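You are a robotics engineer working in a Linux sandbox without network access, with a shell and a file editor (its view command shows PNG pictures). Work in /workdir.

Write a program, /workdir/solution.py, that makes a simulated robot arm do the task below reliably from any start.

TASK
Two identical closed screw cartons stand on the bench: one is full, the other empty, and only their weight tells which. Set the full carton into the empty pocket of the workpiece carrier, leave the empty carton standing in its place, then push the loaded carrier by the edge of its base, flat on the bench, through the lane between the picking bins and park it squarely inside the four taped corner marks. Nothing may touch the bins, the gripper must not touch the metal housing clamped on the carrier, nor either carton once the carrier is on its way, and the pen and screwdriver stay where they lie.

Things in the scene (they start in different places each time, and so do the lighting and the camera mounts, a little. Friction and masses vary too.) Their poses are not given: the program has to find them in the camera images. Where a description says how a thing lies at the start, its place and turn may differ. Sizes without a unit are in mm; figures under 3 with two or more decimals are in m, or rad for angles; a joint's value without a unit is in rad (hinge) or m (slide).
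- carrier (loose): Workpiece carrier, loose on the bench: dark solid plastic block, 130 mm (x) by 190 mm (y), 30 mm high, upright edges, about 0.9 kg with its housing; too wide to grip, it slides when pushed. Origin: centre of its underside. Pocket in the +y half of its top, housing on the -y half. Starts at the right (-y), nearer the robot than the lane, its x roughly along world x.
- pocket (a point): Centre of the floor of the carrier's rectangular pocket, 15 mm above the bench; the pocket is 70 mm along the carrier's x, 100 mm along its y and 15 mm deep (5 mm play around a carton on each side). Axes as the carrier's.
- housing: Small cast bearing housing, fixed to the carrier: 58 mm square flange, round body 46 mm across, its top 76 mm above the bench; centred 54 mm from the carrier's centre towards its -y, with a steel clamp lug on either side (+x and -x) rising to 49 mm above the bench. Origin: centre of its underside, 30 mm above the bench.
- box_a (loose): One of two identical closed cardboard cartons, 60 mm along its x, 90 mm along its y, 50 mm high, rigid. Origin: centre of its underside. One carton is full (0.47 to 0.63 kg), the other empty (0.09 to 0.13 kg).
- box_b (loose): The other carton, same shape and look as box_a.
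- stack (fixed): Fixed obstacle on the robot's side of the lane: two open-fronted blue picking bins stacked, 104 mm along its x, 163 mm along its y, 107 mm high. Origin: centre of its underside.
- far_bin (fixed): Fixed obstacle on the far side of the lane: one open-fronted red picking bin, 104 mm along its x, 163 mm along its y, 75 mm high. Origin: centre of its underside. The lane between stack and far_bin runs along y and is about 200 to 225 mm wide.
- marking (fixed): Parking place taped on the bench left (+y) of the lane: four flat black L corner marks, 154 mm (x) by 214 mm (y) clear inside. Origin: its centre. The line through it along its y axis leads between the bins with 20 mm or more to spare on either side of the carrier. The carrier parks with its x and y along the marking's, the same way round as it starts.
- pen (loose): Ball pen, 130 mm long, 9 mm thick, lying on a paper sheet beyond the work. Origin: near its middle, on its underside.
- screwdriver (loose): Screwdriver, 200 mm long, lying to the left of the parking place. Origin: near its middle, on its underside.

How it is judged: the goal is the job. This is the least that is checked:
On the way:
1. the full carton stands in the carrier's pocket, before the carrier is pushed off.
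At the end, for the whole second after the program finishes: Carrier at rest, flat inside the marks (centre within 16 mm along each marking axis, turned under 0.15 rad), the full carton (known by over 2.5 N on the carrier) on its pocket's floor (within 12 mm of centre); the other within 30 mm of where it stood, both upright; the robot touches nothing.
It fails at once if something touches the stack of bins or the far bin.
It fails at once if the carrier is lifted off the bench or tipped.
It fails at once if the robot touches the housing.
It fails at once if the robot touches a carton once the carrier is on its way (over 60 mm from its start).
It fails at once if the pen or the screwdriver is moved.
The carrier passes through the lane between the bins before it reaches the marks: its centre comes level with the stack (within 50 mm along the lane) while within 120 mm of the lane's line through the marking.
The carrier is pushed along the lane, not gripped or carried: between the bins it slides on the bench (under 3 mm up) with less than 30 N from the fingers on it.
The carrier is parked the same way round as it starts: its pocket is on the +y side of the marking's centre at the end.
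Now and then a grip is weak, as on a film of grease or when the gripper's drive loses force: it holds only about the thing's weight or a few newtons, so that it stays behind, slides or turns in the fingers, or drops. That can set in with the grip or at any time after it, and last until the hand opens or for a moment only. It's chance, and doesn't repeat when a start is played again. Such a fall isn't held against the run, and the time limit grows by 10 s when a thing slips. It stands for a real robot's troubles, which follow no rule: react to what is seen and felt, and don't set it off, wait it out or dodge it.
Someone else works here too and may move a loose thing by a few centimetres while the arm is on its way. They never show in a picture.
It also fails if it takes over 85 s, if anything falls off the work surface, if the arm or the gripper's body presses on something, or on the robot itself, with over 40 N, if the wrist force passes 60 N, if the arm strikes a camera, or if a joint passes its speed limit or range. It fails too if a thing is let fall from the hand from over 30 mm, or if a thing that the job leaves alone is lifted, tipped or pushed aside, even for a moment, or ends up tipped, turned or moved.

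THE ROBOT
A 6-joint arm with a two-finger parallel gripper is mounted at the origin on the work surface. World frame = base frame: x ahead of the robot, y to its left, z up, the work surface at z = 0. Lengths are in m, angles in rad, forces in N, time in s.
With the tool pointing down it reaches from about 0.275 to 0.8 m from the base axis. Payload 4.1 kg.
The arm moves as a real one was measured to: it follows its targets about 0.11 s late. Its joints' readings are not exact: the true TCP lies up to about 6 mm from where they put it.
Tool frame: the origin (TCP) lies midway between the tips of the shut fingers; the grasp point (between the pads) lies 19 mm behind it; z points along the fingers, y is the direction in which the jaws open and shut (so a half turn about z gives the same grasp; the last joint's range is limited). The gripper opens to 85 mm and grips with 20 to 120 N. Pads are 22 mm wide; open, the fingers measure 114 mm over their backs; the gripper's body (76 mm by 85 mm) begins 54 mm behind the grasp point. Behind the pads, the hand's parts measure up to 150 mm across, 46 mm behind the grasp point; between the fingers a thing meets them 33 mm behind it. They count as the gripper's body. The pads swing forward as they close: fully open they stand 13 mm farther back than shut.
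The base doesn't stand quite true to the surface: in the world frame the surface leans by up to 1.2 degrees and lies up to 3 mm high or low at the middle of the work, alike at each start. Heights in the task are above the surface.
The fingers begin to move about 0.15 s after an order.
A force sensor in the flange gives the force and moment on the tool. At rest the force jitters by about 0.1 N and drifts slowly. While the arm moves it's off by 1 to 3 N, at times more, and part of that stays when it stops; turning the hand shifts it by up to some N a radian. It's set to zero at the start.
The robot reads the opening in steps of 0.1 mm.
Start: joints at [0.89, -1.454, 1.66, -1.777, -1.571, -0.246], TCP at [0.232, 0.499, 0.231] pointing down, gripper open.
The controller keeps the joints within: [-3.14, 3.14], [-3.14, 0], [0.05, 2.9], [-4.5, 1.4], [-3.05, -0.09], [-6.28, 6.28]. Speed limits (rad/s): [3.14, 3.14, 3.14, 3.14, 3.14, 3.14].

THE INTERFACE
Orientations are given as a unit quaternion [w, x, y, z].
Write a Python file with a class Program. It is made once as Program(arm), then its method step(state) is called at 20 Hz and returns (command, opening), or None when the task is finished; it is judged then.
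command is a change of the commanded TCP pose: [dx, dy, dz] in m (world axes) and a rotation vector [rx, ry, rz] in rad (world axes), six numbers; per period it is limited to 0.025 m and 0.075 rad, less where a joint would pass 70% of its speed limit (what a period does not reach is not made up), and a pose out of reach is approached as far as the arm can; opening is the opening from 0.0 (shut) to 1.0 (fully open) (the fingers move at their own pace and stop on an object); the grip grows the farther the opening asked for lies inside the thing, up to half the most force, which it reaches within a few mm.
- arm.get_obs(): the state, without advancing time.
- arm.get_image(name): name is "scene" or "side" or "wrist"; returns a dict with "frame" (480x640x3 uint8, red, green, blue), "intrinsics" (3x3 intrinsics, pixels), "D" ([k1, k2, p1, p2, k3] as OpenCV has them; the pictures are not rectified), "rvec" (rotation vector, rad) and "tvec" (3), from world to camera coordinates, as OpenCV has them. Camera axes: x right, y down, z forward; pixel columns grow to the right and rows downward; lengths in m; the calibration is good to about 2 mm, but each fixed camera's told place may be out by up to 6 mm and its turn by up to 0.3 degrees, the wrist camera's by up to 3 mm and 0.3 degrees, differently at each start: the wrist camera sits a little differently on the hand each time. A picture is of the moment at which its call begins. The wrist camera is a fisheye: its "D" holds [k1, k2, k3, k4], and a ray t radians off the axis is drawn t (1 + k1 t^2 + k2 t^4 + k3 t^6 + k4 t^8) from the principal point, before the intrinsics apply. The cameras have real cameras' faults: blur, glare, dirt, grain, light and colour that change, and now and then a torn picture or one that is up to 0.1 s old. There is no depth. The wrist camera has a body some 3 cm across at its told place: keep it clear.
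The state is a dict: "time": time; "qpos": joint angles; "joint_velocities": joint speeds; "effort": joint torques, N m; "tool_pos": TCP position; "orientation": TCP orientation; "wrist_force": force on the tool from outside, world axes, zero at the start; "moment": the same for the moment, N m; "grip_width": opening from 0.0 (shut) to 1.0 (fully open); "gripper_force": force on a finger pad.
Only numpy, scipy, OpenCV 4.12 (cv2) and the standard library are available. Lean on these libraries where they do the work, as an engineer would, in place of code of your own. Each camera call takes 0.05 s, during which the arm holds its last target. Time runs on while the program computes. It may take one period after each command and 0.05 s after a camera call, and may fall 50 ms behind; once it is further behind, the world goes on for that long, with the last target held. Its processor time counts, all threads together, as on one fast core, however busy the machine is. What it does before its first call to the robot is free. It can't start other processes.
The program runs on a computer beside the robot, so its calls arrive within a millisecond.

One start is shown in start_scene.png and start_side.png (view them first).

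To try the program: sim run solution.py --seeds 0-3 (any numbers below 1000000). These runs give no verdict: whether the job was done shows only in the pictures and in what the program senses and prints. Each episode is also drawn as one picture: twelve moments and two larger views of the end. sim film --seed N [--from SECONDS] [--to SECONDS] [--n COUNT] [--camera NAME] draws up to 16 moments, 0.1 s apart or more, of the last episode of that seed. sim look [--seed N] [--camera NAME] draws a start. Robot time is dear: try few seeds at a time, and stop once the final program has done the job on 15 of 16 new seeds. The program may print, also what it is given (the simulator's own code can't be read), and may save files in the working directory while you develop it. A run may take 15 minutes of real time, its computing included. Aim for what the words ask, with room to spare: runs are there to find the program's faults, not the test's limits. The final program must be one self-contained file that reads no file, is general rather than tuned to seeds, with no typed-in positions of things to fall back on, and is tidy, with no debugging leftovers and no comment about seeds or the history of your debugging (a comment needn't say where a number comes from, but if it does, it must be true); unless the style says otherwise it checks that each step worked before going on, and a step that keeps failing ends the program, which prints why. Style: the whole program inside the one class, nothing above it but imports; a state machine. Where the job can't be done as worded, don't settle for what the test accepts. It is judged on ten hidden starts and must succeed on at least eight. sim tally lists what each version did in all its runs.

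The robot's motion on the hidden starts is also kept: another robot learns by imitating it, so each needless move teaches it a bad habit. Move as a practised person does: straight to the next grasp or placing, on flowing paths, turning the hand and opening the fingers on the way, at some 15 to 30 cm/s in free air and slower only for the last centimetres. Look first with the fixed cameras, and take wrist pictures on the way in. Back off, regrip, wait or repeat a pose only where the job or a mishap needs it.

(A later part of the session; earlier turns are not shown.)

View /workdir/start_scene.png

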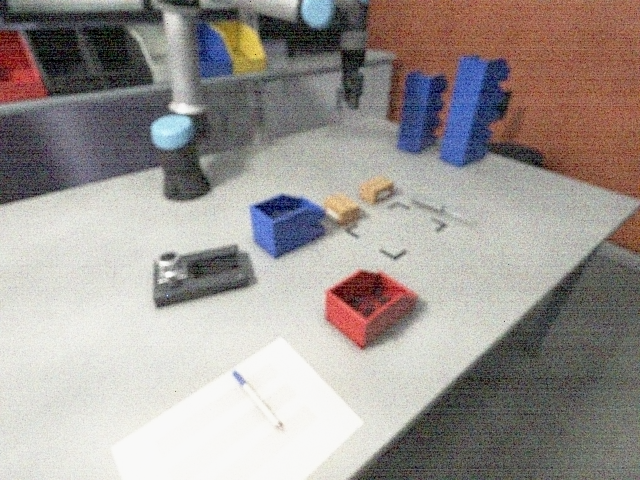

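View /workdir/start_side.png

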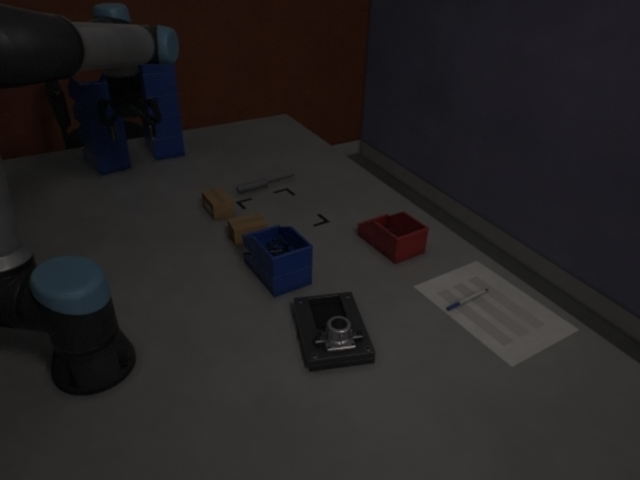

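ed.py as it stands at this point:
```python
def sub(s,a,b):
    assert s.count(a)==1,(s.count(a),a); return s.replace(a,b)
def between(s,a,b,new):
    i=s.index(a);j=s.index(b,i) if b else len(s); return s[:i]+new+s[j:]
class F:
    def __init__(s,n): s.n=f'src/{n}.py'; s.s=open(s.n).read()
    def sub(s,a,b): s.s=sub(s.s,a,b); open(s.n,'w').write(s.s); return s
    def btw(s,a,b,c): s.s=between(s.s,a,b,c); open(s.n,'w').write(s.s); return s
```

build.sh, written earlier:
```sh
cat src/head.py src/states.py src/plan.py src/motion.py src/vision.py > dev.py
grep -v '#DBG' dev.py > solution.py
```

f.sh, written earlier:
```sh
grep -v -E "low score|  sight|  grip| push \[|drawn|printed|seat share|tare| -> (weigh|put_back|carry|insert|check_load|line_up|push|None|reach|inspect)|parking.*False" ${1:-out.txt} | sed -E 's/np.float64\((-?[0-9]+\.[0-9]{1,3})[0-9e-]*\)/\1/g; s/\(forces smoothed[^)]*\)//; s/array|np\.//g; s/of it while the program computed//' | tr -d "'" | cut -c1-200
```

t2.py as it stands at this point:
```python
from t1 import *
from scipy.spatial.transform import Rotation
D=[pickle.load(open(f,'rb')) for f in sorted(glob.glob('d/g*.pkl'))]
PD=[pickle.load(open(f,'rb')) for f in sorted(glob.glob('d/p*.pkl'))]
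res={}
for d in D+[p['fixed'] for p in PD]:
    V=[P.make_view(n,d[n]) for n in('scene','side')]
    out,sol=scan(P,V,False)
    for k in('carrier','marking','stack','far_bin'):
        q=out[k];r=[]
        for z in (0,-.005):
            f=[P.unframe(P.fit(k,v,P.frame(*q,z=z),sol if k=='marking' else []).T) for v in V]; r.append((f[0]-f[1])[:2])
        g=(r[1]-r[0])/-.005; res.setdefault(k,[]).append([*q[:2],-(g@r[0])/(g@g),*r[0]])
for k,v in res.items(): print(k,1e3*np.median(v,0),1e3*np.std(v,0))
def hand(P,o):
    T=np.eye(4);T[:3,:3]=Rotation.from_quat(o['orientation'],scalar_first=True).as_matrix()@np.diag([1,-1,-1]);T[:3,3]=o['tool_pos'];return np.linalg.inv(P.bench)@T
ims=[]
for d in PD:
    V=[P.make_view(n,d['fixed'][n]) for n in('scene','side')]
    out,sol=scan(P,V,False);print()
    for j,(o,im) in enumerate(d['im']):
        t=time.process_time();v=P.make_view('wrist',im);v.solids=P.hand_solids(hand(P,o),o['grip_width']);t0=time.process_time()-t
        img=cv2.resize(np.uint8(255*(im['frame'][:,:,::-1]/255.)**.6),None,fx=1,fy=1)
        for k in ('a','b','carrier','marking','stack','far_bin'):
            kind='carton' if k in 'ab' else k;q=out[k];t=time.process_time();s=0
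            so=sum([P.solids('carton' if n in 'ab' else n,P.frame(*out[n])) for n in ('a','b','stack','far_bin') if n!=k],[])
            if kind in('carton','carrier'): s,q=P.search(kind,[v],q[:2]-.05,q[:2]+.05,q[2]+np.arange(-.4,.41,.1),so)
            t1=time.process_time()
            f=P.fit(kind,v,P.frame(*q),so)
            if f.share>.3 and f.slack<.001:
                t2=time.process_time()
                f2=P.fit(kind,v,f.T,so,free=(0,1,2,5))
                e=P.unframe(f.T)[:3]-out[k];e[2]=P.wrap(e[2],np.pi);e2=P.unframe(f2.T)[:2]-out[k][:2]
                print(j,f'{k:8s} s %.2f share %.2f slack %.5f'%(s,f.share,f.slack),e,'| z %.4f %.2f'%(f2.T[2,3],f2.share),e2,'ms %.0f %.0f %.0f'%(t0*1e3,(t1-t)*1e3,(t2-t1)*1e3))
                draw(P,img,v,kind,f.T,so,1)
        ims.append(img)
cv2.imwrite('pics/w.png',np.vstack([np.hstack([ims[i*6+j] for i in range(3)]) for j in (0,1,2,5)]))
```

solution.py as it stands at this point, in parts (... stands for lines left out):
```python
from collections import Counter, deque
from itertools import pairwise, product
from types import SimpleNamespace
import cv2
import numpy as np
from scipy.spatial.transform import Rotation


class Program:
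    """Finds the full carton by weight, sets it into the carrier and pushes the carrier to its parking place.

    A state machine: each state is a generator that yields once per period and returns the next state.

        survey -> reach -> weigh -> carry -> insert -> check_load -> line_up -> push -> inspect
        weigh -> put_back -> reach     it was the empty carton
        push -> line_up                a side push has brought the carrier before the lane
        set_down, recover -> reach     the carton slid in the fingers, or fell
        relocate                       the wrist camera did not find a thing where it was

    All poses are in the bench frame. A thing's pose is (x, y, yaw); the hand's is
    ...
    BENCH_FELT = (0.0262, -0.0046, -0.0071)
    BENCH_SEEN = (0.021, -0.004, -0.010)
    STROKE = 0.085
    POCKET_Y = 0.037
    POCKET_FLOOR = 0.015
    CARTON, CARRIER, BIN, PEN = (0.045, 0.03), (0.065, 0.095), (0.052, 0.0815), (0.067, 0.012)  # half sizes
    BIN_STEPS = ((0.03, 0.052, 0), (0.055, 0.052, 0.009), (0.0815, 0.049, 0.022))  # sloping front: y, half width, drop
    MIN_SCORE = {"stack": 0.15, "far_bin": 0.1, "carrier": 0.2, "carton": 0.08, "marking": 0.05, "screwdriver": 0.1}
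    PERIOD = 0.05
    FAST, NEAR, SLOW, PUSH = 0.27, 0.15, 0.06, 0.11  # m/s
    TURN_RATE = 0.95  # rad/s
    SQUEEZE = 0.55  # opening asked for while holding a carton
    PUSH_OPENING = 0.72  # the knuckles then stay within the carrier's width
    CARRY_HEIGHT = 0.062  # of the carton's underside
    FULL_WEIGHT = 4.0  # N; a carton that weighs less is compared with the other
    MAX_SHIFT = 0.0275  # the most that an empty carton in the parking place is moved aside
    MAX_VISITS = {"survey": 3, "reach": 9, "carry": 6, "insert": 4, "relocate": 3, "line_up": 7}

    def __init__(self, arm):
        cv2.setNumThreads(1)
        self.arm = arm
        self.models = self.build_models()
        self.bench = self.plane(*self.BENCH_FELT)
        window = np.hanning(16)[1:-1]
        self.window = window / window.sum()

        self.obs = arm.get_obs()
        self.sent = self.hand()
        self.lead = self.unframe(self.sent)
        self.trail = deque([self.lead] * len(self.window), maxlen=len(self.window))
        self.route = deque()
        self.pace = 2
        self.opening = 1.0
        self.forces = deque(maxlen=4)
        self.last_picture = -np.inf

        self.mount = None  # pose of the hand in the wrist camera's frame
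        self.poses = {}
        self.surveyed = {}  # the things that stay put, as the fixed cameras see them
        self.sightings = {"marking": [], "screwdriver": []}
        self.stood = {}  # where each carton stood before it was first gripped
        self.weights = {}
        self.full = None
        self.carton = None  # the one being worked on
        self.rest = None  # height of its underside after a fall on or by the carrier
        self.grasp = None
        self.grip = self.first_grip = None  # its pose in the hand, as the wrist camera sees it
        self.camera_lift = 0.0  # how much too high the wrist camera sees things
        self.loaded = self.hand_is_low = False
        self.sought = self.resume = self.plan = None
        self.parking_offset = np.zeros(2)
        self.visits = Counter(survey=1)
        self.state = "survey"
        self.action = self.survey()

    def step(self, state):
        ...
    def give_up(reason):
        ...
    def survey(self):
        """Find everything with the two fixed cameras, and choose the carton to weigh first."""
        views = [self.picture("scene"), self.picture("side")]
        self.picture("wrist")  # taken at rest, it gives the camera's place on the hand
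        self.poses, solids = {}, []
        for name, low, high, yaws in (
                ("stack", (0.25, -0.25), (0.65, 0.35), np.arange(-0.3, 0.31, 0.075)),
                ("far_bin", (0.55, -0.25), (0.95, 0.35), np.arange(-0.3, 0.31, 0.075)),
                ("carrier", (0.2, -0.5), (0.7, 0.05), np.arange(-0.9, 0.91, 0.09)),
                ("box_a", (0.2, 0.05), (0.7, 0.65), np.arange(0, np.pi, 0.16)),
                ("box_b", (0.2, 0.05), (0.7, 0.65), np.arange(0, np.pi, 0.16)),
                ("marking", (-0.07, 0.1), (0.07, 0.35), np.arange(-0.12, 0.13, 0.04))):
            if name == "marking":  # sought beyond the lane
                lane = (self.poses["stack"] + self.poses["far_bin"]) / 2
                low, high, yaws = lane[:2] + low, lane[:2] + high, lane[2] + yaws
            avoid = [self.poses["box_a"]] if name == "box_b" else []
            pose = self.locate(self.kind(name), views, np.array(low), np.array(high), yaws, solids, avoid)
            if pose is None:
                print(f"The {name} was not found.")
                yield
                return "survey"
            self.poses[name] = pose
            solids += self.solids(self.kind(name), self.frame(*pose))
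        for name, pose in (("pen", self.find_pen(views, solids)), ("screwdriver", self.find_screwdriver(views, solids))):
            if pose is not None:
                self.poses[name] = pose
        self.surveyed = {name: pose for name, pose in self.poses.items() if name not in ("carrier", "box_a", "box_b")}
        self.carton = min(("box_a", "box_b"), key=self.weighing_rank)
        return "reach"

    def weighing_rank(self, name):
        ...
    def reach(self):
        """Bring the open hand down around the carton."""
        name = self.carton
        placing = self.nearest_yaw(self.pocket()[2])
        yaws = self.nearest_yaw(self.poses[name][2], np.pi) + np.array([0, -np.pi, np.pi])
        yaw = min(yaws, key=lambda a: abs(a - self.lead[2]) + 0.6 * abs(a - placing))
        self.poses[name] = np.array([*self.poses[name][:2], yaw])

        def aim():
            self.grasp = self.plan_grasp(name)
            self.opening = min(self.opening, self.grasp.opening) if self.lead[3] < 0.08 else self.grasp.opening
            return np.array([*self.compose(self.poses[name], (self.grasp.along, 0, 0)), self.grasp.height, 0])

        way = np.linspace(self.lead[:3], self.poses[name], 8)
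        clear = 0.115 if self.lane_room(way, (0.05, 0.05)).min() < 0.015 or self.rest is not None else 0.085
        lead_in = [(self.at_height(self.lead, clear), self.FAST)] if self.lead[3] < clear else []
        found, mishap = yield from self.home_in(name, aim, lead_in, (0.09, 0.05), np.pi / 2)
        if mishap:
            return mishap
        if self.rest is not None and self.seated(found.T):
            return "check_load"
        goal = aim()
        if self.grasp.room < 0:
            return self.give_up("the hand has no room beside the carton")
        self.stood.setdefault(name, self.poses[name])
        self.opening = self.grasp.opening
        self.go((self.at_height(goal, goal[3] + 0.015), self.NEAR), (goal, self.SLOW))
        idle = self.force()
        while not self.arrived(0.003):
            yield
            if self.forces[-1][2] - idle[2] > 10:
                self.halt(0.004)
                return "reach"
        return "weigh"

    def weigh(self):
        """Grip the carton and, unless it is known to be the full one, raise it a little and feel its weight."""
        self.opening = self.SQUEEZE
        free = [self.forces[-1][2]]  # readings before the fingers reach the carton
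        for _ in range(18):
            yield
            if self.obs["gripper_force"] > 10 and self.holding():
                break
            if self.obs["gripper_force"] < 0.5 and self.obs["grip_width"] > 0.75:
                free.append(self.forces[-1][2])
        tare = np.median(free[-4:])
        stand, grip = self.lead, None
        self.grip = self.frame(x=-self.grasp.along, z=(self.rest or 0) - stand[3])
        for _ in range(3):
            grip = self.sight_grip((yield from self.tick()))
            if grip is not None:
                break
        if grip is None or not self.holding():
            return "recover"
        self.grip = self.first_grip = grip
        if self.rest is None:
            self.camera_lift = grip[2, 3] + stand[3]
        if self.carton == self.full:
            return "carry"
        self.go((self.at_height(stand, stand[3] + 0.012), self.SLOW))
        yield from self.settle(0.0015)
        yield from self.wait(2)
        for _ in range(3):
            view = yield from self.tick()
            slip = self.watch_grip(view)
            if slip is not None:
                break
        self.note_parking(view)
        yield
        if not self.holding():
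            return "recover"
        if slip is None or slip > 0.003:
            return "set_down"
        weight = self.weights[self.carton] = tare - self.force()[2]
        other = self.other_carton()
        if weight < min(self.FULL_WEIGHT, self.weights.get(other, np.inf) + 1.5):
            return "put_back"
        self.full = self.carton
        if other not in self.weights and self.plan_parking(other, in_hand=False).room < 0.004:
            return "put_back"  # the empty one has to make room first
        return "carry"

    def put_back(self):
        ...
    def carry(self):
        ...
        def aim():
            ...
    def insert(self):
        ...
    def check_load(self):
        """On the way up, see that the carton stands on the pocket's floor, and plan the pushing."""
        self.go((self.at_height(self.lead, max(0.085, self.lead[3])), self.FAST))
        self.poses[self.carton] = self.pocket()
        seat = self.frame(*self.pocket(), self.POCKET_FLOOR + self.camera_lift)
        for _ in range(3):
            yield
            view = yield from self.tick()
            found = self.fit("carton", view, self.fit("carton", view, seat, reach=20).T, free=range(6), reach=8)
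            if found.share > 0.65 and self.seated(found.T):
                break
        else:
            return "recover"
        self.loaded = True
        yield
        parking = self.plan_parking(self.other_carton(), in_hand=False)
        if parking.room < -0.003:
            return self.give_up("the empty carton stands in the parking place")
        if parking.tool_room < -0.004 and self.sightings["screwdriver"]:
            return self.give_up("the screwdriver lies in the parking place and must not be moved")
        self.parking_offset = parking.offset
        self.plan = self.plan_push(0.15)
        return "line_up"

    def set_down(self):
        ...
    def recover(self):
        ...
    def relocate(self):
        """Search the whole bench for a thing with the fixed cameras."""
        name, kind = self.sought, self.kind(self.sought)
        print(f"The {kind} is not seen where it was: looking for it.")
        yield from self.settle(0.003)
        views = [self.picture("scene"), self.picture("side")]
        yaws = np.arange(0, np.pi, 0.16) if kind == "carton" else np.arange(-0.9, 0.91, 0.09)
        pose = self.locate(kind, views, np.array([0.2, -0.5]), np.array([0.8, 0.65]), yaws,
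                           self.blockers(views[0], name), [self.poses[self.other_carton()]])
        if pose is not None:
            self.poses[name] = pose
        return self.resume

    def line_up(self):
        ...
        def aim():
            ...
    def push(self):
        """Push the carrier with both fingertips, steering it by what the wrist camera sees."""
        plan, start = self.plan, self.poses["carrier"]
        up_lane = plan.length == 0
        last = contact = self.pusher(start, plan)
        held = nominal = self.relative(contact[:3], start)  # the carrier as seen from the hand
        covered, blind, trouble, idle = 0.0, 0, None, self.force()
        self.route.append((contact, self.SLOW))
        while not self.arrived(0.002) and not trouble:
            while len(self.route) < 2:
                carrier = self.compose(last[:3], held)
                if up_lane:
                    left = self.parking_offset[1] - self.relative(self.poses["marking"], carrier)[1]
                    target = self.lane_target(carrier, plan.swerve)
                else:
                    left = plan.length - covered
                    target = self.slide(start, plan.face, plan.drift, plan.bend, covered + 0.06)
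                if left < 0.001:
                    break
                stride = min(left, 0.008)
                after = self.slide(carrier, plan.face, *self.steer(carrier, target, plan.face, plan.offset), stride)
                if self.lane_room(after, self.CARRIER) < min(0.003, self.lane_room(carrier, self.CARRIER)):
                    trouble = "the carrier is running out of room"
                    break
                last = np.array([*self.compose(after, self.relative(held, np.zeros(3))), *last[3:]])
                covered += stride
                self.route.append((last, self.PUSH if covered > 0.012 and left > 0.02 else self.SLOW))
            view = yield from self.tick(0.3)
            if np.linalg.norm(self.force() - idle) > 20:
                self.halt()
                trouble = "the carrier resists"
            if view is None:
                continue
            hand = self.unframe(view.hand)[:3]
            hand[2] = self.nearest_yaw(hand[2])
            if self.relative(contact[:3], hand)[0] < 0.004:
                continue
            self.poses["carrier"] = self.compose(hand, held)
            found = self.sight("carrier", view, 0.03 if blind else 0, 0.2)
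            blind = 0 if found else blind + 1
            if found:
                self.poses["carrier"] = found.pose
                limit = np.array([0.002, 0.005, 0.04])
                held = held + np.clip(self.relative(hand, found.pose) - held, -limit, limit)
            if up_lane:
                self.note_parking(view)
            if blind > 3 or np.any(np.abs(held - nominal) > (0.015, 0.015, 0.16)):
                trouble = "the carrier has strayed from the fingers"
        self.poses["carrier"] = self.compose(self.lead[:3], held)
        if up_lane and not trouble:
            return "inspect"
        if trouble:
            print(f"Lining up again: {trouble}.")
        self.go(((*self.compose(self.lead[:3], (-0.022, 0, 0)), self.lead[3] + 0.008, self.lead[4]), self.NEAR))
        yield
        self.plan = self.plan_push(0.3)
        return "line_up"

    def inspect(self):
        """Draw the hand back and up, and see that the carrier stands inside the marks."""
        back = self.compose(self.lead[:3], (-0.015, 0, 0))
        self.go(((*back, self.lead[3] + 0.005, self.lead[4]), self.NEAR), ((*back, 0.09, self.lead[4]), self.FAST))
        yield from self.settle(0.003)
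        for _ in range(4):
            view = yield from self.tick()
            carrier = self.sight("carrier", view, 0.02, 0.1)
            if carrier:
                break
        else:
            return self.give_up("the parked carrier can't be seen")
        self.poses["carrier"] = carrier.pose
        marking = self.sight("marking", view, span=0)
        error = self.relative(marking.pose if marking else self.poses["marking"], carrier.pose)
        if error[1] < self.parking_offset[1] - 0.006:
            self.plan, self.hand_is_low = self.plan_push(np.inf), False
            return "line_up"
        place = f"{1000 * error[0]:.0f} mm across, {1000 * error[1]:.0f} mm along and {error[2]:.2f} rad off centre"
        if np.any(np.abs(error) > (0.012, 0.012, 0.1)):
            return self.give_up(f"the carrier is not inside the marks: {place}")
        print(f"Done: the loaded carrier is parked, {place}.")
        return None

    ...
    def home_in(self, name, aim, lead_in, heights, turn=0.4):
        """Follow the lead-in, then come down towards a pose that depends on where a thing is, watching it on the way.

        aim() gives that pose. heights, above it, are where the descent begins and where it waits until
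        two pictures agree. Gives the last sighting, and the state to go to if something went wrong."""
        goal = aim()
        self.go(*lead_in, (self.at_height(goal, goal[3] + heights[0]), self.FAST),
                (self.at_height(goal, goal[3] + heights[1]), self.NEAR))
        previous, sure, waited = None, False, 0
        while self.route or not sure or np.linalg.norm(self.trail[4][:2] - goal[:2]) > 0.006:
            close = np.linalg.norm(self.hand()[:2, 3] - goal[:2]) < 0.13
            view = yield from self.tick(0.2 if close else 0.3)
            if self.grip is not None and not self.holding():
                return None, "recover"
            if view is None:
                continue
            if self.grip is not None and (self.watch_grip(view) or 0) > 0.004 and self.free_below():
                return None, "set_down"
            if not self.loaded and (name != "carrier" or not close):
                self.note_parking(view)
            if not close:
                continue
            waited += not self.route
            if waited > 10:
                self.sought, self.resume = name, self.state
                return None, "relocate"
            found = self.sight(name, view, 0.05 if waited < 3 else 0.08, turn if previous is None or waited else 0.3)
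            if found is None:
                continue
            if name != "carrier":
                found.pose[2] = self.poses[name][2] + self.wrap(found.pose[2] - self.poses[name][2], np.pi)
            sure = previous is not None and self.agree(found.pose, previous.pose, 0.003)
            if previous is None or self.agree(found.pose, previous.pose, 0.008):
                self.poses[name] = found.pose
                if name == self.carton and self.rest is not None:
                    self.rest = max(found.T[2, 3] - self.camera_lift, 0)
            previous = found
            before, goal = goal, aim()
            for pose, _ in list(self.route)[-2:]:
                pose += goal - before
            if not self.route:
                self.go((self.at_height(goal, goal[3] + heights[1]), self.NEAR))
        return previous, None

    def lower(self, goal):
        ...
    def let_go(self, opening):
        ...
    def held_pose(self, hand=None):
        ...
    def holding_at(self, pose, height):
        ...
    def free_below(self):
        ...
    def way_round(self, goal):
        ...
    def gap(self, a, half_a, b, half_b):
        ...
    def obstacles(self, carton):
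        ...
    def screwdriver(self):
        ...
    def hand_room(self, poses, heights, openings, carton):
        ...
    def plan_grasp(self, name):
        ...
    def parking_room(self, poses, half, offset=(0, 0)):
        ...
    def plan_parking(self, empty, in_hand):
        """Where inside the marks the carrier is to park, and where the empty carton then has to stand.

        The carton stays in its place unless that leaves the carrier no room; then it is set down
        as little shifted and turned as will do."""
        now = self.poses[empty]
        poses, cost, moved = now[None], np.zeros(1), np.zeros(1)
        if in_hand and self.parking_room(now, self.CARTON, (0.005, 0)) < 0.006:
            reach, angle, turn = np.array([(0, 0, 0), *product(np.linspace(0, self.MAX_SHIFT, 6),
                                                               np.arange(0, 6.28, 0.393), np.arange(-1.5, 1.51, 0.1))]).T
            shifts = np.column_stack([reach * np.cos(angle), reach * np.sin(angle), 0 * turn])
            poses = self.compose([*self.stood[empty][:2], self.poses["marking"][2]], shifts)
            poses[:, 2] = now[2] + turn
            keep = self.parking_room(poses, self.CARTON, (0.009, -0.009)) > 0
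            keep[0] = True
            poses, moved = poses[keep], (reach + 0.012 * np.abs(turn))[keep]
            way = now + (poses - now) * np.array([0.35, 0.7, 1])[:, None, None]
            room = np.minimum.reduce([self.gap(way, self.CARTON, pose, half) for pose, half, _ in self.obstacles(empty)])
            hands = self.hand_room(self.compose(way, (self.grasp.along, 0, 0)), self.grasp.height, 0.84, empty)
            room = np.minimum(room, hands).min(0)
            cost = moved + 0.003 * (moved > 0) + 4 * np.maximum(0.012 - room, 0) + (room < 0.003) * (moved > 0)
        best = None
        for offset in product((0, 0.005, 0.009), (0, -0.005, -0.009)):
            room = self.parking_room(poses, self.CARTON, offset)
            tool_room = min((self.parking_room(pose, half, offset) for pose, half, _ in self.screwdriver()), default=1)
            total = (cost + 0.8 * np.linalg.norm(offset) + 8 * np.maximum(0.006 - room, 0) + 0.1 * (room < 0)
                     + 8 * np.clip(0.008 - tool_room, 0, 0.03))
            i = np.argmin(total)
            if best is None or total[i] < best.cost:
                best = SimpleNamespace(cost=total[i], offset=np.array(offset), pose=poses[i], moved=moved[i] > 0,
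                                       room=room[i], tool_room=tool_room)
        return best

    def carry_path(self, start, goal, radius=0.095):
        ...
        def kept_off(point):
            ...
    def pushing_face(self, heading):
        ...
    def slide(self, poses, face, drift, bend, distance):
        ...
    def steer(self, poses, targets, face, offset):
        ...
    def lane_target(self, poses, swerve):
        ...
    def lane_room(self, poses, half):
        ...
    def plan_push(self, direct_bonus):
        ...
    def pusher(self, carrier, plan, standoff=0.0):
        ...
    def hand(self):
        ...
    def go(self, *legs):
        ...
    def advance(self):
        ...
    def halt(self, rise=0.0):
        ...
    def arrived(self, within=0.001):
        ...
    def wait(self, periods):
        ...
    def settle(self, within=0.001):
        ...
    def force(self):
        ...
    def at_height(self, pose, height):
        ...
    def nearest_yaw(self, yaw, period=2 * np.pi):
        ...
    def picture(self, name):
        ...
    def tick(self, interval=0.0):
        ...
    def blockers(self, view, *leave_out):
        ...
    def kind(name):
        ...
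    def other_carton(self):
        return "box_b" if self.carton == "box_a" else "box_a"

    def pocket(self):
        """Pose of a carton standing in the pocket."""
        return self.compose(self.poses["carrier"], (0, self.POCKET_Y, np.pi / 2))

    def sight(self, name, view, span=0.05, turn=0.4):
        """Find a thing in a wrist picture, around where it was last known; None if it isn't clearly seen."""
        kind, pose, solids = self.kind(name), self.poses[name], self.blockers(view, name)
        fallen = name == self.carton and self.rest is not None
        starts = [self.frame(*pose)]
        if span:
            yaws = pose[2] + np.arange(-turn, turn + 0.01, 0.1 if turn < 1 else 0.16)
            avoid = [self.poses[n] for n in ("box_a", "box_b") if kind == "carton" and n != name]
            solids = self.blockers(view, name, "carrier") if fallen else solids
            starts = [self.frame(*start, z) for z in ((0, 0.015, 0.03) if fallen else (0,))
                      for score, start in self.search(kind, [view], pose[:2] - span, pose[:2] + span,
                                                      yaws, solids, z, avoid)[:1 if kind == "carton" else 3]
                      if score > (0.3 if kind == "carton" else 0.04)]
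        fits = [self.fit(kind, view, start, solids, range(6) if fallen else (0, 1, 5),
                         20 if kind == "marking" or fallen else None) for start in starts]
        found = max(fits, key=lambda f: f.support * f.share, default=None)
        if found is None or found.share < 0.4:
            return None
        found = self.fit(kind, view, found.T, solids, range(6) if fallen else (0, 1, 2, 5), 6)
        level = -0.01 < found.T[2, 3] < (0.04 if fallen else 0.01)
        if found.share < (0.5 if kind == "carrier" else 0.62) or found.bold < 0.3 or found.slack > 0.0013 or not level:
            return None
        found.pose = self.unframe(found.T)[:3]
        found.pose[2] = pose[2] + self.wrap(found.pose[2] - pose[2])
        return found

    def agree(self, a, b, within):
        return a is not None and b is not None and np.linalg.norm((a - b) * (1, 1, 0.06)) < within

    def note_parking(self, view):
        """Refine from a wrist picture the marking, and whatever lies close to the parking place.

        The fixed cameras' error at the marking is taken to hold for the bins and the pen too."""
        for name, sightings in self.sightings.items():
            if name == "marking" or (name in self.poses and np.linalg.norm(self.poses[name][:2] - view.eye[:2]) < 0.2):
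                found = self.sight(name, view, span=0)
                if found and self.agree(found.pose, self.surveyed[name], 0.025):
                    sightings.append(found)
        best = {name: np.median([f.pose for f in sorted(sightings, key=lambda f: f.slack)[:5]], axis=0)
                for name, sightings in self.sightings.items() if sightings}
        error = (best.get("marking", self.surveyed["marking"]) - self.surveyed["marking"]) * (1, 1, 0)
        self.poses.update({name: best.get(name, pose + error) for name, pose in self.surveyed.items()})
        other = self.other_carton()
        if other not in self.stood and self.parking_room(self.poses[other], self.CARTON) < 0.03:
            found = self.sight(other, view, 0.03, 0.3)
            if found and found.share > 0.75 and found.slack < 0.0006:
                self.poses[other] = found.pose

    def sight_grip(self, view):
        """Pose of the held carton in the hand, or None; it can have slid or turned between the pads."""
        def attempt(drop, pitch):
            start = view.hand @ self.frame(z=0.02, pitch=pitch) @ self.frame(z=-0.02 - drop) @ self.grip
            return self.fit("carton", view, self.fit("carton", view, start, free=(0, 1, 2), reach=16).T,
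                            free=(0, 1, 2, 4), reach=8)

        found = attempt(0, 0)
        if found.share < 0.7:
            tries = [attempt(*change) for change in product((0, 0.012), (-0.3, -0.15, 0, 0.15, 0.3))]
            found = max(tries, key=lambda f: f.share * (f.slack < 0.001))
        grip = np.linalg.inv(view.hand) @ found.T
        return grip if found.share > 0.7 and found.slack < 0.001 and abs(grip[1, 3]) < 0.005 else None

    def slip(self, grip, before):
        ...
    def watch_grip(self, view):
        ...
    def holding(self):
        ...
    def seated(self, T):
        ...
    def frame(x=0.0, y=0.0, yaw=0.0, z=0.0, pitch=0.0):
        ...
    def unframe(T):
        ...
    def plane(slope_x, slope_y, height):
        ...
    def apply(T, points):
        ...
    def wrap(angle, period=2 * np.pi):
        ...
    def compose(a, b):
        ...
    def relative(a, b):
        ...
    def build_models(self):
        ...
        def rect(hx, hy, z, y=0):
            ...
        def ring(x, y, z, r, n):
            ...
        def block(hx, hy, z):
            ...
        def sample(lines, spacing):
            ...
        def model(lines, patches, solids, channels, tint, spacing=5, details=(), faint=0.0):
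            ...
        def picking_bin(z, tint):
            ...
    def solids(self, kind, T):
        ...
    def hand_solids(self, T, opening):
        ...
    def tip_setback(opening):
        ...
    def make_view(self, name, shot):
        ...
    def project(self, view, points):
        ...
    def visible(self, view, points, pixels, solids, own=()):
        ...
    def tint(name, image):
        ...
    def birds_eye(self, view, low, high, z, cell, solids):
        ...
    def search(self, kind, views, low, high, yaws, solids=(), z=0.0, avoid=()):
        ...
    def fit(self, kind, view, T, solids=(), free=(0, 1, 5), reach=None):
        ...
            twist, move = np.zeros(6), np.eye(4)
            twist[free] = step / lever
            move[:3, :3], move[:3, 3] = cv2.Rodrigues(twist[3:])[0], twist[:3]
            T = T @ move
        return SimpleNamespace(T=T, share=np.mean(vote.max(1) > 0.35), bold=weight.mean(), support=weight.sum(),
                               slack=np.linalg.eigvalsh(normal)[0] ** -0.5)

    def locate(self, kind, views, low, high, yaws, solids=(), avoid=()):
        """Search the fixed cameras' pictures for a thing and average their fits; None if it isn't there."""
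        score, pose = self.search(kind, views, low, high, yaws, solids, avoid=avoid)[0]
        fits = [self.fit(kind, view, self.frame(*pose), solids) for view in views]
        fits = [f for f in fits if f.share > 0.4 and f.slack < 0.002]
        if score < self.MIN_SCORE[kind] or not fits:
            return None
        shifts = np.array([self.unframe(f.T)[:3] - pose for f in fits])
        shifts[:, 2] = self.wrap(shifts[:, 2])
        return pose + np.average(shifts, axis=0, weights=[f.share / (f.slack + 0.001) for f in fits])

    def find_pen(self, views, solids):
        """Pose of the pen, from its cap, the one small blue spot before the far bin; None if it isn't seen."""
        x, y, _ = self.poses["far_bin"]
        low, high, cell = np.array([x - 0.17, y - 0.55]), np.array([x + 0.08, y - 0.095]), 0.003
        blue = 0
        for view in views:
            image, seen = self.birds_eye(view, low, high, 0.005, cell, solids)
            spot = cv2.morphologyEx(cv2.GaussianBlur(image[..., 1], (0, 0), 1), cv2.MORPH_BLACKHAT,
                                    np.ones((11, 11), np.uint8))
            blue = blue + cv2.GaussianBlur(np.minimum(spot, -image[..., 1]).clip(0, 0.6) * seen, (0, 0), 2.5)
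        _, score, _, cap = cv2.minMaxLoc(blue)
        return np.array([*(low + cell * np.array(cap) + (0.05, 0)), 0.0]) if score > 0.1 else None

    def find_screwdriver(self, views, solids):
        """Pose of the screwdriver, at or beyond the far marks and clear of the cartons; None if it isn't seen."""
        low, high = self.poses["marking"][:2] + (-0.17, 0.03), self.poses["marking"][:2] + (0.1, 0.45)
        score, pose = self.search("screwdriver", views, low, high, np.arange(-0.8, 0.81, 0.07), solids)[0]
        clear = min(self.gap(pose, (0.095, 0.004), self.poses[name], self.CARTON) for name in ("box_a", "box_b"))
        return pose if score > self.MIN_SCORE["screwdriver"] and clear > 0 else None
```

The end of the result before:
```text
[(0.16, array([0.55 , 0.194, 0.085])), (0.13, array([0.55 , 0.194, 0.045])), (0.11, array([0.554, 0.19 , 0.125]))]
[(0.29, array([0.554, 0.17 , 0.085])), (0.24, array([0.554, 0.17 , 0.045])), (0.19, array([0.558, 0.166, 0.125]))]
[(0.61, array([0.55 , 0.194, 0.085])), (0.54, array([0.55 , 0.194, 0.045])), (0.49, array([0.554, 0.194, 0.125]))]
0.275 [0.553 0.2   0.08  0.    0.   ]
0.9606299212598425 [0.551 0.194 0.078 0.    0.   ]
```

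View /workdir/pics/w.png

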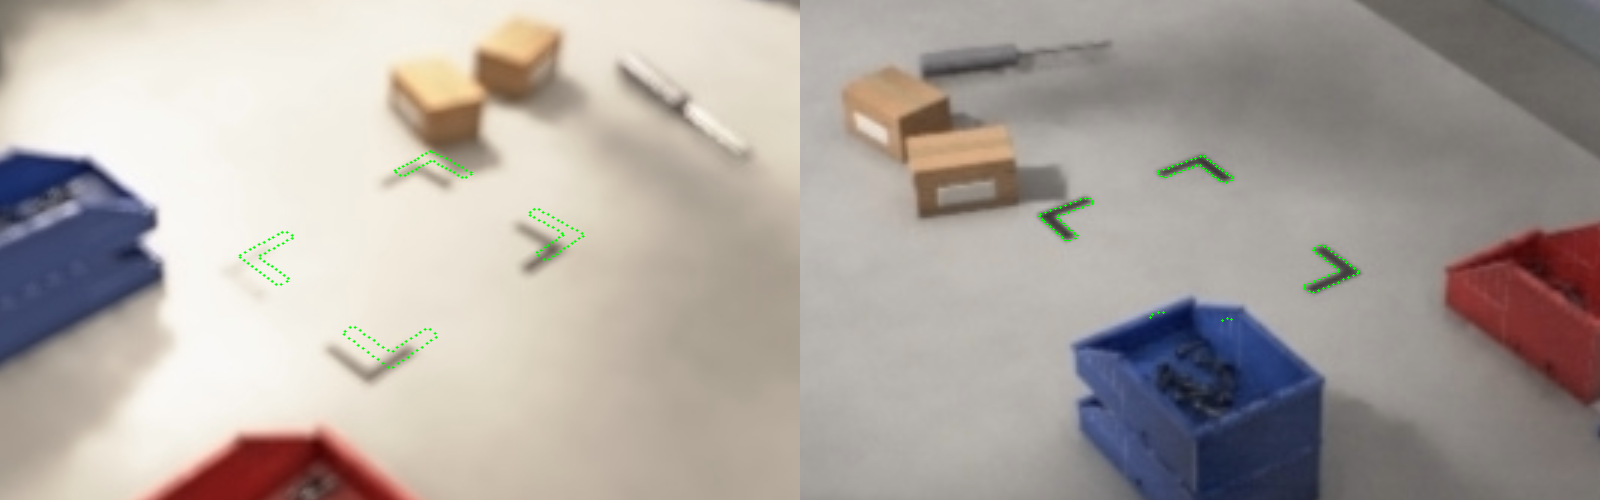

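```bash
cd /workdir; python3 - <<'E'
from ed import F
v=F('vision')
v.btw('    def locate(','    def find_screwdriver','''    def locate(self, kind, views, low, high, yaws, solids=(), avoid=()):
        """Search the fixed cameras' pictures for a thing and average their fits; None if it isn't there."""
        score, pose = self.search(kind, views, low, high, yaws, solids, avoid=avoid)[0]
        fits = [self.fit(kind, view, self.frame(*pose), solids) for view in views]
        self.dbg = (score, pose, fits)  #DBG
        fits = [f for f in fits if f.share > 0.4 and f.slack < 0.002]
        if score < self.MIN_SCORE[kind] or not fits:
            return None
        shifts = np.array([self.unframe(f.T)[:3] - pose for f in fits])
        shifts[:, 2] = self.wrap(shifts[:, 2])
        return pose + np.average(shifts, axis=0, weights=[f.share / (f.slack + 0.001) for f in fits])

    def register(self, views):
        """Shift the two fixed cameras by half each of what they disagree about the bins."""
        differences = []
        for name in ("stack", "far_bin"):
            pose = self.poses[name]
            seen = [self.locate(name, [view], pose[:2] - 0.035, pose[:2] + 0.035, [pose[2]]) for view in views]
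            if all(p is not None for p in seen):
                differences.append(seen[0] - seen[1])
                self.poses[name] = (seen[0] + seen[1]) / 2
        self.log("register", np.array(differences))  #DBG
        if differences:
            for view, sign in zip(views, (0.5, -0.5)):
                view.T = view.T @ self.frame(*(sign * np.mean(differences, axis=0)[:2]))
                view.eye = np.linalg.inv(view.T)[:3, 3]

    def find_pen(self, views, solids, low, high, least):
        """Pose of the pen, from its cap, the one small blue spot in the region; None if it isn't seen.

        The pen is taken to point away from the lane."""
        cell, blue = 0.003, 0
        for view in views:
            image, seen = self.birds_eye(view, low, high, 0.005, cell, solids)
            warm = cv2.GaussianBlur(image[..., 1], (0, 0), 1)
            spot = cv2.morphologyEx(warm, cv2.MORPH_BLACKHAT, np.ones((11, 11), np.uint8))
            blue = blue + cv2.GaussianBlur(np.minimum(spot, -warm).clip(0, 0.6) * seen, (0, 0), 2.5)
        _, score, _, (i, j) = cv2.minMaxLoc(blue)
        self.dbg = score  #DBG
        if score < least or (view.fisheye and not seen[max(j - 3, 0):j + 4, max(i - 7, 0):i + 8].all()):
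            return None
        return np.array([low[0] + cell * i + 0.05, low[1] + cell * j, 0.0])

''')
s=F('states')
s.sub('''            solids += self.solids(self.kind(name), self.frame(*pose))
        for name, pose in (("pen", self.find_pen(views, solids)), ("screwdriver", self.find_screwdriver(views, solids))):
''','''            solids += self.solids(self.kind(name), self.frame(*pose))
            if name == "far_bin":
                self.register(views)
        far_bin = self.poses["far_bin"][:2]
        pen = self.find_pen(views, solids, far_bin - (0.17, 0.55), far_bin + (0.08, -0.095), 0.1)
        for name, pose in (("pen", pen), ("screwdriver", self.find_screwdriver(views, solids))):
''')
s.sub('''        self.carton = min(("box_a"''','''        self.sightings = {name: [] for name in self.surveyed}
        self.carton = min(("box_a"''')
s.sub('self.sightings["screwdriver"]:','self.sightings.get("screwdriver"):')
s.sub('''            if not self.loaded and (name != "carrier" or not close):
                self.note_parking(view)''','''            if not self.loaded:
                self.note_surroundings(view, thorough=not close)''')
s.s=s.s.replace('self.note_parking(view)','self.note_surroundings(view)')
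s.btw('''            carrier = self.sight("carrier", view, 0.02, 0.1)''','''        self.picture("scene")''','''            carrier = self.sight("carrier", view, 0.02, 0.1)
            if carrier:
                self.poses["carrier"] = carrier.pose
                marking = self.sight("marking", view, 0) or self.sight("marking", view, 0.05, 0)
                if marking:
                    break
        else:
            return self.give_up("the carrier and the marks can't be seen together")
        self.poses["marking"] = marking.pose
        error = self.relative(marking.pose, carrier.pose)
''')
s.sub('''            if name != "carrier":
                found.pose''','''            if name != "carrier":
                found.pose''')
h=F('head');h.sub('''        self.sightings = {"marking": [], "screwdriver": []}
''','''        self.sightings = {}  # and as the wrist camera has seen them since
''').sub('MAX_SHIFT = 0.0275','MAX_SHIFT = 0.028')
p=F('plan');p.s=p.s.replace('(0.009, -0.009)','(0.01, -0.01)').replace('(0, 0.005, 0.009), (0, -0.005, -0.009)','(0, 0.005, 0.008, 0.01), (0, -0.005, -0.008, -0.01)');p.sub('def gap','def gap')
m=F('motion')
m.btw('    def sight(self','    def agree','''    def sight(self, name, view, span=0.05, turn=0.4):
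        """Find a thing in a wrist picture, around where it was last known; None if it isn't clearly seen."""
        kind, pose = self.kind(name), self.poses[name]
        fallen = name == self.carton and self.rest is not None
        solids = self.blockers(view, name, "carrier" if fallen else name)
        free = range(6) if fallen else (0, 1, 5)
        starts = [self.frame(*pose, self.camera_lift)]
        if span:
            yaws = pose[2] + np.arange(-turn, turn + 0.01, 0.1 if turn < 1 else 0.16)
            avoid = [self.poses[n] for n in ("box_a", "box_b") if kind == "carton" and n != name]
            starts = [self.frame(*start, z + self.camera_lift) for z in ((0, 0.015, 0.03) if fallen else (0,))
                      for score, start in self.search(kind, [view], pose[:2] - span, pose[:2] + span,
                                                      yaws, solids, z, avoid)[:3 if kind == "carrier" else 1]
                      if score > (0.3 if kind == "carton" else 0.04)]
        if not starts:
            return None

        def best_fit(starts):
            reach = 20 if kind == "marking" or fallen else None
            return max((self.fit(kind, view, T, solids, free, reach) for T in starts), key=lambda f: f.support * f.share)

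        found = best_fit(starts)
        if kind == "carton" and 0.25 < found.share < 0.8:  # its foot can be taken for the edge of its top
            found = best_fit([found.T @ self.frame(x, y) for x, y in
                              ((0, 0), (0.012, 0), (-0.012, 0), (0.024, 0), (-0.024, 0), (0, 0.012), (0, -0.012))])
        if found.share < 0.4:
            return None
        refined = self.fit(kind, view, found.T, solids, free if fallen else (0, 1, 2, 5), 6)
        found = refined if refined.slack < 0.0007 else found
        self.log("  sight", name, self.unframe(found.T), "share %.2f %.2f slack %.5f" % (found.share, found.bold, found.slack), "z", self.hand()[2, 3])  #DBG
        level = -0.01 < found.T[2, 3] < (0.04 if fallen else 0.008)
        if found.share < (0.5 if kind == "carrier" else 0.72) or found.bold < 0.3 or found.slack > 0.0013 or not level:
            return None
        found.pose = self.unframe(found.T)[:3]
        found.pose[2] = pose[2] + self.wrap(found.pose[2] - pose[2])
        return found

    def in_view(self, name, view):
        """How many points of a thing's model the picture shows."""
        points = self.apply(self.frame(*self.poses[name]), self.models[self.kind(name)].edges[0])
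        if np.linalg.norm(points[:, :2] - view.eye[:2], axis=1).min() > 0.2:
            return 0
        return self.visible(view, points, self.project(view, points), self.blockers(view, name)).sum()

''')
m.btw('    def note_parking','    def sight_grip','''    def note_surroundings(self, view, thorough=False):
        """Refine from a wrist picture the things that stay put, and a carton close to the parking place.

        Until a thing has been seen, it is corrected by the fixed cameras' error at the others."""
        for name, sightings in self.sightings.items():
            if name == "pen":
                cap = self.poses[name][:2] - (0.05, 0)
                if np.linalg.norm(cap - view.eye[:2]) < 0.22:
                    pose = self.find_pen([view], self.blockers(view), cap - 0.05, cap + 0.05, 0.12)
                    sightings += [] if pose is None else [SimpleNamespace(pose=pose, slack=view.eye[2])]
            elif (name == "marking" or len(sightings) < 3) and self.in_view(name, view) > 30:
                seek = len(sightings) < 2 and (thorough or name == "marking")
                found = self.sight(name, view, 0.04 if seek else 0, 0)
                if found and abs(found.pose[2] - self.surveyed[name][2]) < (0.04 if name == "marking" else 0.1):
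                    sightings.append(found)
        best = {name: np.median([f.pose for f in sorted(sightings, key=lambda f: f.slack)[:5]], axis=0)
                for name, sightings in self.sightings.items() if sightings}
        errors = [best[name] - self.surveyed[name] for name in ("marking", "stack", "far_bin") if name in best]
        error = np.mean(errors or [np.zeros(3)], axis=0) * (1, 1, 0)
        self.poses.update({name: best.get(name, pose + error) for name, pose in self.surveyed.items()})
        other = self.other_carton()
        if (other not in self.stood and self.parking_room(self.poses[other], self.CARTON) < 0.035
                and self.in_view(other, view) > 80):
            found = self.sight(other, view, 0.04, 0.3)
            if found and found.slack < 0.0006:
                self.poses[other] = found.pose

''')
m.btw('        def attempt(','        grip = np.linalg.inv(view.hand) @ found.T','''        def attempt(along, drop, pitch):
            start = view.hand @ self.frame(along, z=0.02, pitch=pitch) @ self.frame(z=-0.02 - drop) @ self.grip
            return self.fit("carton", view, self.fit("carton", view, start, free=(0, 1, 2), reach=16).T,
                            free=(0, 1, 2, 4), reach=8)

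        found = attempt(0, 0, 0)
        if found.share < 0.75:
            changes = [(-0.008, 0, 0), (0.008, 0, 0), *product([0], (0, 0.012), (-0.3, -0.15, 0, 0.15, 0.3))]
            found = max((attempt(*change) for change in changes), key=lambda f: f.share * (f.slack < 0.001))
''')
E
sh build.sh
cat > replay.py <<'E'
import pickle,cv2,numpy as np,sys,glob,time
from dev import Program
np.set_printoptions(precision=1,suppress=True,linewidth=200)
for fn in sorted(glob.glob('d/r*.pkl')):
    d=pickle.load(open(fn,'rb'));S=[(n,o,dict(s,frame=cv2.imdecode(s['frame'],1)),st,g,p) for n,o,s,st,g,p in d['shots']]
    class A:
        i=0
        def get_obs(s): return S[s.i][1]
        def get_image(s,n): s.i+=1;return S[s.i-1][2]
    a=A();P=Program(a);logs=[];P.log=lambda *x:logs.append(x)
    try: next(P.action)
    except StopIteration: pass
    print(fn,'reg',(1e3*logs[0][1]).round().tolist());T=[];cs=[]
    sv=dict(P.poses)
    for i,(n,o,s,st,g,p) in enumerate(S):
        if i<3 or n!='wrist' or st in('line_up','check_load'): continue
        a.i=i;P.grip=g;P.loaded=st in('push','inspect')
        for k in('box_a','box_b','carrier'): P.poses[k]=p[k]
        P.carton=min(('box_a','box_b'),key=lambda k:np.linalg.norm(p[k][:2]-o['tool_pos'][:2])) if st in('reach','weigh') or P.carton is None else P.carton
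        t=time.process_time();v=P.picture('wrist');P.note_surroundings(v,st=='carry' or (st=='reach' and np.linalg.norm(p[P.carton][:2]-o['tool_pos'][:2])>.13));T.append(time.process_time()-t)
        if st=='reach' and np.linalg.norm(p[P.carton][:2]-o['tool_pos'][:2])<.1:
            f=P.sight(P.carton,v,.05,.3);cs.append('-' if f is None else '%.0f'%(1e3*np.linalg.norm(f.pose[:2]-p[P.carton][:2])))
    for k,L in P.sightings.items():
        print('    %-12s'%k,len(L),'err',1e3*(P.poses[k]-sv[k]),'dev',[np.round(1e3*(f.pose-P.poses[k])[:2]).astype(int).tolist() for f in L][:9])
    print('    ms %.0f %.0f'%(1e3*np.mean(T),1e3*np.max(T)),' '.join(cs[:22]))
E
python3 replay.py
```

```text
d/r01091.pkl reg [[5.0, 7.0, 77.0], [5.0, 4.0, 22.0]]
    stack        0 err [ 3.4 -2.9  0. ] dev []
    far_bin      0 err [ 3.4 -2.9  0. ] dev []
    marking      1 err [ 3.4 -2.9 -9.5] dev [[0, 0]]
    pen          0 err [ 3.4 -2.9  0. ] dev []
    screwdriver  0 err [ 3.4 -2.9  0. ] dev []
    ms 6 19 0 0 0 0 0 0 0 11 11 11 12 12 12 12 12 12 12 12 12 12 12 12
d/r19185.pkl reg [[-1.0, 5.0, 90.0], [3.0, 1.0, 51.0]]
    stack        0 err [ 5.2 -7.8  0. ] dev []
    far_bin      0 err [ 5.2 -7.8  0. ] dev []
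    marking      4 err [ 5.2 -7.8 -6.8] dev [[0, -1], [0, 0], [0, 0], [-1, 1]]
    pen          0 err [ 5.2 -7.8  0. ] dev []
    screwdriver  0 err [ 5.2 -7.8  0. ] dev []
    ms 7 23 5 21 21 21 21 21 21 21 21 21 21 21 21 21 7 7 6 0
d/r21343.pkl reg [[-12.0, -6.0, -26.0], [-15.0, -8.0, 24.0]]
    stack        3 err [ 3.9 -9.  -8. ] dev [[-5, 0], [1, 0], [0, 0]]
    far_bin      2 err [ -5.2 -11.2   2.8] dev [[0, 0], [0, 0]]
    marking      11 err [ -0.4 -11.9  -8.9] dev [[-4, 1], [-4, 1], [-3, 1], [-4, 0], [-2, 1], [-2, 2], [-2, 1], [1, -1], [0, 0]]
    pen          3 err [-2.6 -7.9  0. ] dev [[0, 0], [-2, -2], [0, 0]]
    screwdriver  0 err [ -0.6 -10.7   0. ] dev []
    ms 8 36 1 1 - 1 1 9 11 1
d/r25568.pkl reg [[-7.0, 6.0, -2.0], [-6.0, 6.0, 40.0]]
    stack        3 err [10.5 -1.8  5.4] dev [[0, 0], [0, 0], [0, 0]]
    far_bin      1 err [ 7.  -2.4  5.3] dev [[0, 0]]
    marking      6 err [10.9 -1.2 -4.9] dev [[1, 0], [1, 1], [0, 0], [0, 0], [0, 0], [0, 0]]
    pen          0 err [ 9.5 -1.8  0. ] dev []
    screwdriver  0 err [ 9.5 -1.8  0. ] dev []
    ms 8 19 6 1
d/r30357.pkl reg [[12.0, 2.0, 12.0], [13.0, 4.0, 34.0]]
    stack        3 err [ 4.8 -4.8 -8.7] dev [[0, 0], [0, 0], [0, 0]]
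    far_bin      2 err [  2.6  -6.6 -22.3] dev [[0, 0], [0, 0]]
    marking      14 err [ 4.5  0.  -5.4] dev [[-1, -4], [1, -3], [1, -2], [2, -2], [2, -1], [0, 0], [0, 0], [0, 0], [1, 0]]
    pen          0 err [ 3.9 -3.8  0. ] dev []
    screwdriver  0 err [ 3.9 -3.8  0. ] dev []
    ms 10 29 3 3 5 0
d/r42575.pkl reg [[5.0, -13.0, 107.0], [2.0, -19.0, 11.0]]
    stack        3 err [  7.2  -8.8 -63.1] dev [[0, 0], [0, 0], [0, 0]]
    far_bin      2 err [ 2.2 -9.4  2.9] dev [[0, 0], [0, 0]]
    marking      6 err [  5.8  -8.4 -11.7] dev [[0, 0], [0, -1], [0, 0], [1, 0], [2, -1], [-1, 1]]
    pen          4 err [ 3.4 -9.3  0. ] dev [[1, -1], [2, 0], [-1, 0], [-1, 1]]
    screwdriver  3 err [ 7.1  8.7 29.6] dev [[-2, 0], [0, 0], [1, 0]]
    ms 8 27 1 1 0 0
d/r49830.pkl reg [[4.0, 0.0, -16.0], [3.0, -2.0, 21.0]]
    stack        3 err [  6.8  -8.2 -16.5] dev [[0, 0], [0, 0], [0, 0]]
    far_bin      2 err [  2.7  -8.7 -19.1] dev [[0, 0], [0, 0]]
    marking      21 err [  6.   -7.  -12.3] dev [[1, -1], [0, 0], [0, 0], [0, 1], [-1, 1], [-1, 1], [-2, 1], [-2, 1], [-1, 1]]
    pen          0 err [ 5.2 -8.   0. ] dev []
    screwdriver  0 err [ 5.2 -8.   0. ] dev []
    ms 12 52 9 1 0 2 2 2 2 3 - 1 0 0 0 1 1 1 2 - 2 1 0 0
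d/r69071.pkl reg [[-7.0, 12.0, 10.0], [-2.0, 11.0, 70.0]]
    stack        3 err [ 9.6  2.2 -2. ] dev [[-2, 1], [0, -4], [0, 0]]
    far_bin      2 err [ 3.   2.  -4.8] dev [[0, -1], [0, 1]]
    marking      12 err [  8.1   3.4 -17. ] dev [[-3, 0], [-3, 0], [-2, 2], [-2, 2], [-2, 2], [-2, 0], [-1, -1], [-1, -1], [0, 3]]
    pen          0 err [6.9 2.5 0. ] dev []
    screwdriver  0 err [6.9 2.5 0. ] dev []
    ms 7 23 10 1 1
d/r70538.pkl reg [[6.0, 13.0, -16.0], [10.0, 10.0, -16.0]]
    stack        0 err [ 8.9 -3.2  0. ] dev []
    far_bin      0 err [ 8.9 -3.2  0. ] dev []
    marking      6 err [  8.9  -3.2 -12.3] dev [[-2, -1], [-2, -1], [-1, 0], [0, 0], [0, 0], [0, 1]]
    pen          0 err [ 8.9 -3.2  0. ] dev []
    screwdriver  0 err [ 8.9 -3.2  0. ] dev []
    ms 17 49 8 10 12 0
d/r72572.pkl reg [[-6.0, 6.0, 13.0], [0.0, 6.0, 48.0]]
    stack        3 err [  7.1   0.6 -12.6] dev [[0, 1], [0, 0], [-1, 0]]
    far_bin      1 err [ 3.1 -3.7 12.1] dev [[0, 0]]
    marking      5 err [  8.1  -0.5 -18.9] dev [[0, 0], [0, 0], [1, 0], [1, -1], [-1, 1]]
    pen          4 err [ 4.8 -1.1  0. ] dev [[1, -1], [-1, 1], [1, 1], [-1, -2]]
    screwdriver  0 err [ 6.1 -1.2  0. ] dev []
    ms 9 36 9 9 10 7 8 1
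d/r75382.pkl reg [[-10.0, -1.0, 72.0], [-11.0, -5.0, 33.0]]
    stack        3 err [  1.   -7.3 -20.9] dev [[1, 4], [0, 0], [0, 0]]
    far_bin      2 err [ -4.3  -8.1 -28.5] dev [[0, 0], [0, 0]]
    marking      6 err [ 1.3 -7.6 -6. ] dev [[-3, 0], [1, 1], [0, 0], [0, 0], [0, -1], [-1, 0]]
    pen          0 err [-0.7 -7.7  0. ] dev []
    ms 13 49 3 21 21 21 0 0 0 0
d/r78356.pkl reg [[12.0, -0.0, -24.0], [16.0, -6.0, 62.0]]
    stack        3 err [ 3.6 -2.5  1.8] dev [[0, 1], [0, 0], [0, 0]]
    far_bin      0 err [ 3.4 -0.2  0. ] dev []
    marking      12 err [ 3.3  2.1 -7. ] dev [[-1, 0], [1, -1], [1, -1], [1, -1], [-2, 1], [-1, 1], [-2, -1], [1, -1], [1, -1]]
    pen          5 err [-1.3 -1.7  0. ] dev [[0, 0], [1, -2], [-2, 0], [1, -2], [-2, 0]]
    screwdriver  0 err [ 3.4 -0.2  0. ] dev []
    ms 9 43 8 8 7 1 0 0 0 0 1
d/r79713.pkl reg [[-8.0, -5.0, 0.0], [-10.0, -8.0, 42.0]]
    stack        3 err [  2.1  -9.9 -10.1] dev [[0, 2], [0, 0], [0, 0]]
    far_bin      2 err [ -4.6 -13.3   5.2] dev [[0, 0], [0, 0]]
    marking      10 err [ -1.2 -11.1 -15.9] dev [[-3, -1], [-2, -1], [-2, 0], [-2, 1], [-1, 1], [0, -1], [2, -2], [1, 0], [3, 0]]
    pen          7 err [ -1.6 -12.8   0. ] dev [[-3, 2], [-2, 3], [-1, 0], [-1, -1], [2, -1], [3, 1], [0, 1]]
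    screwdriver  0 err [ -1.2 -11.5   0. ] dev []
    ms 10 35 9 8 7 1 0 0 0 0 1 1 1 1
d/r86545.pkl reg [[2.0, 2.0, 19.0], [-3.0, -5.0, 41.0]]
    stack        0 err [-3.9  0.7  0. ] dev []
    far_bin      0 err [-3.9  0.7  0. ] dev []
    marking      6 err [ -3.9   0.7 -13.7] dev [[-2, -1], [0, 0], [0, 0], [0, 0], [0, 0], [-1, 1]]
    pen          0 err [-3.9  0.7  0. ] dev []
    screwdriver  0 err [-3.9  0.7  0. ] dev []
    ms 12 33 6 7 1 1
```

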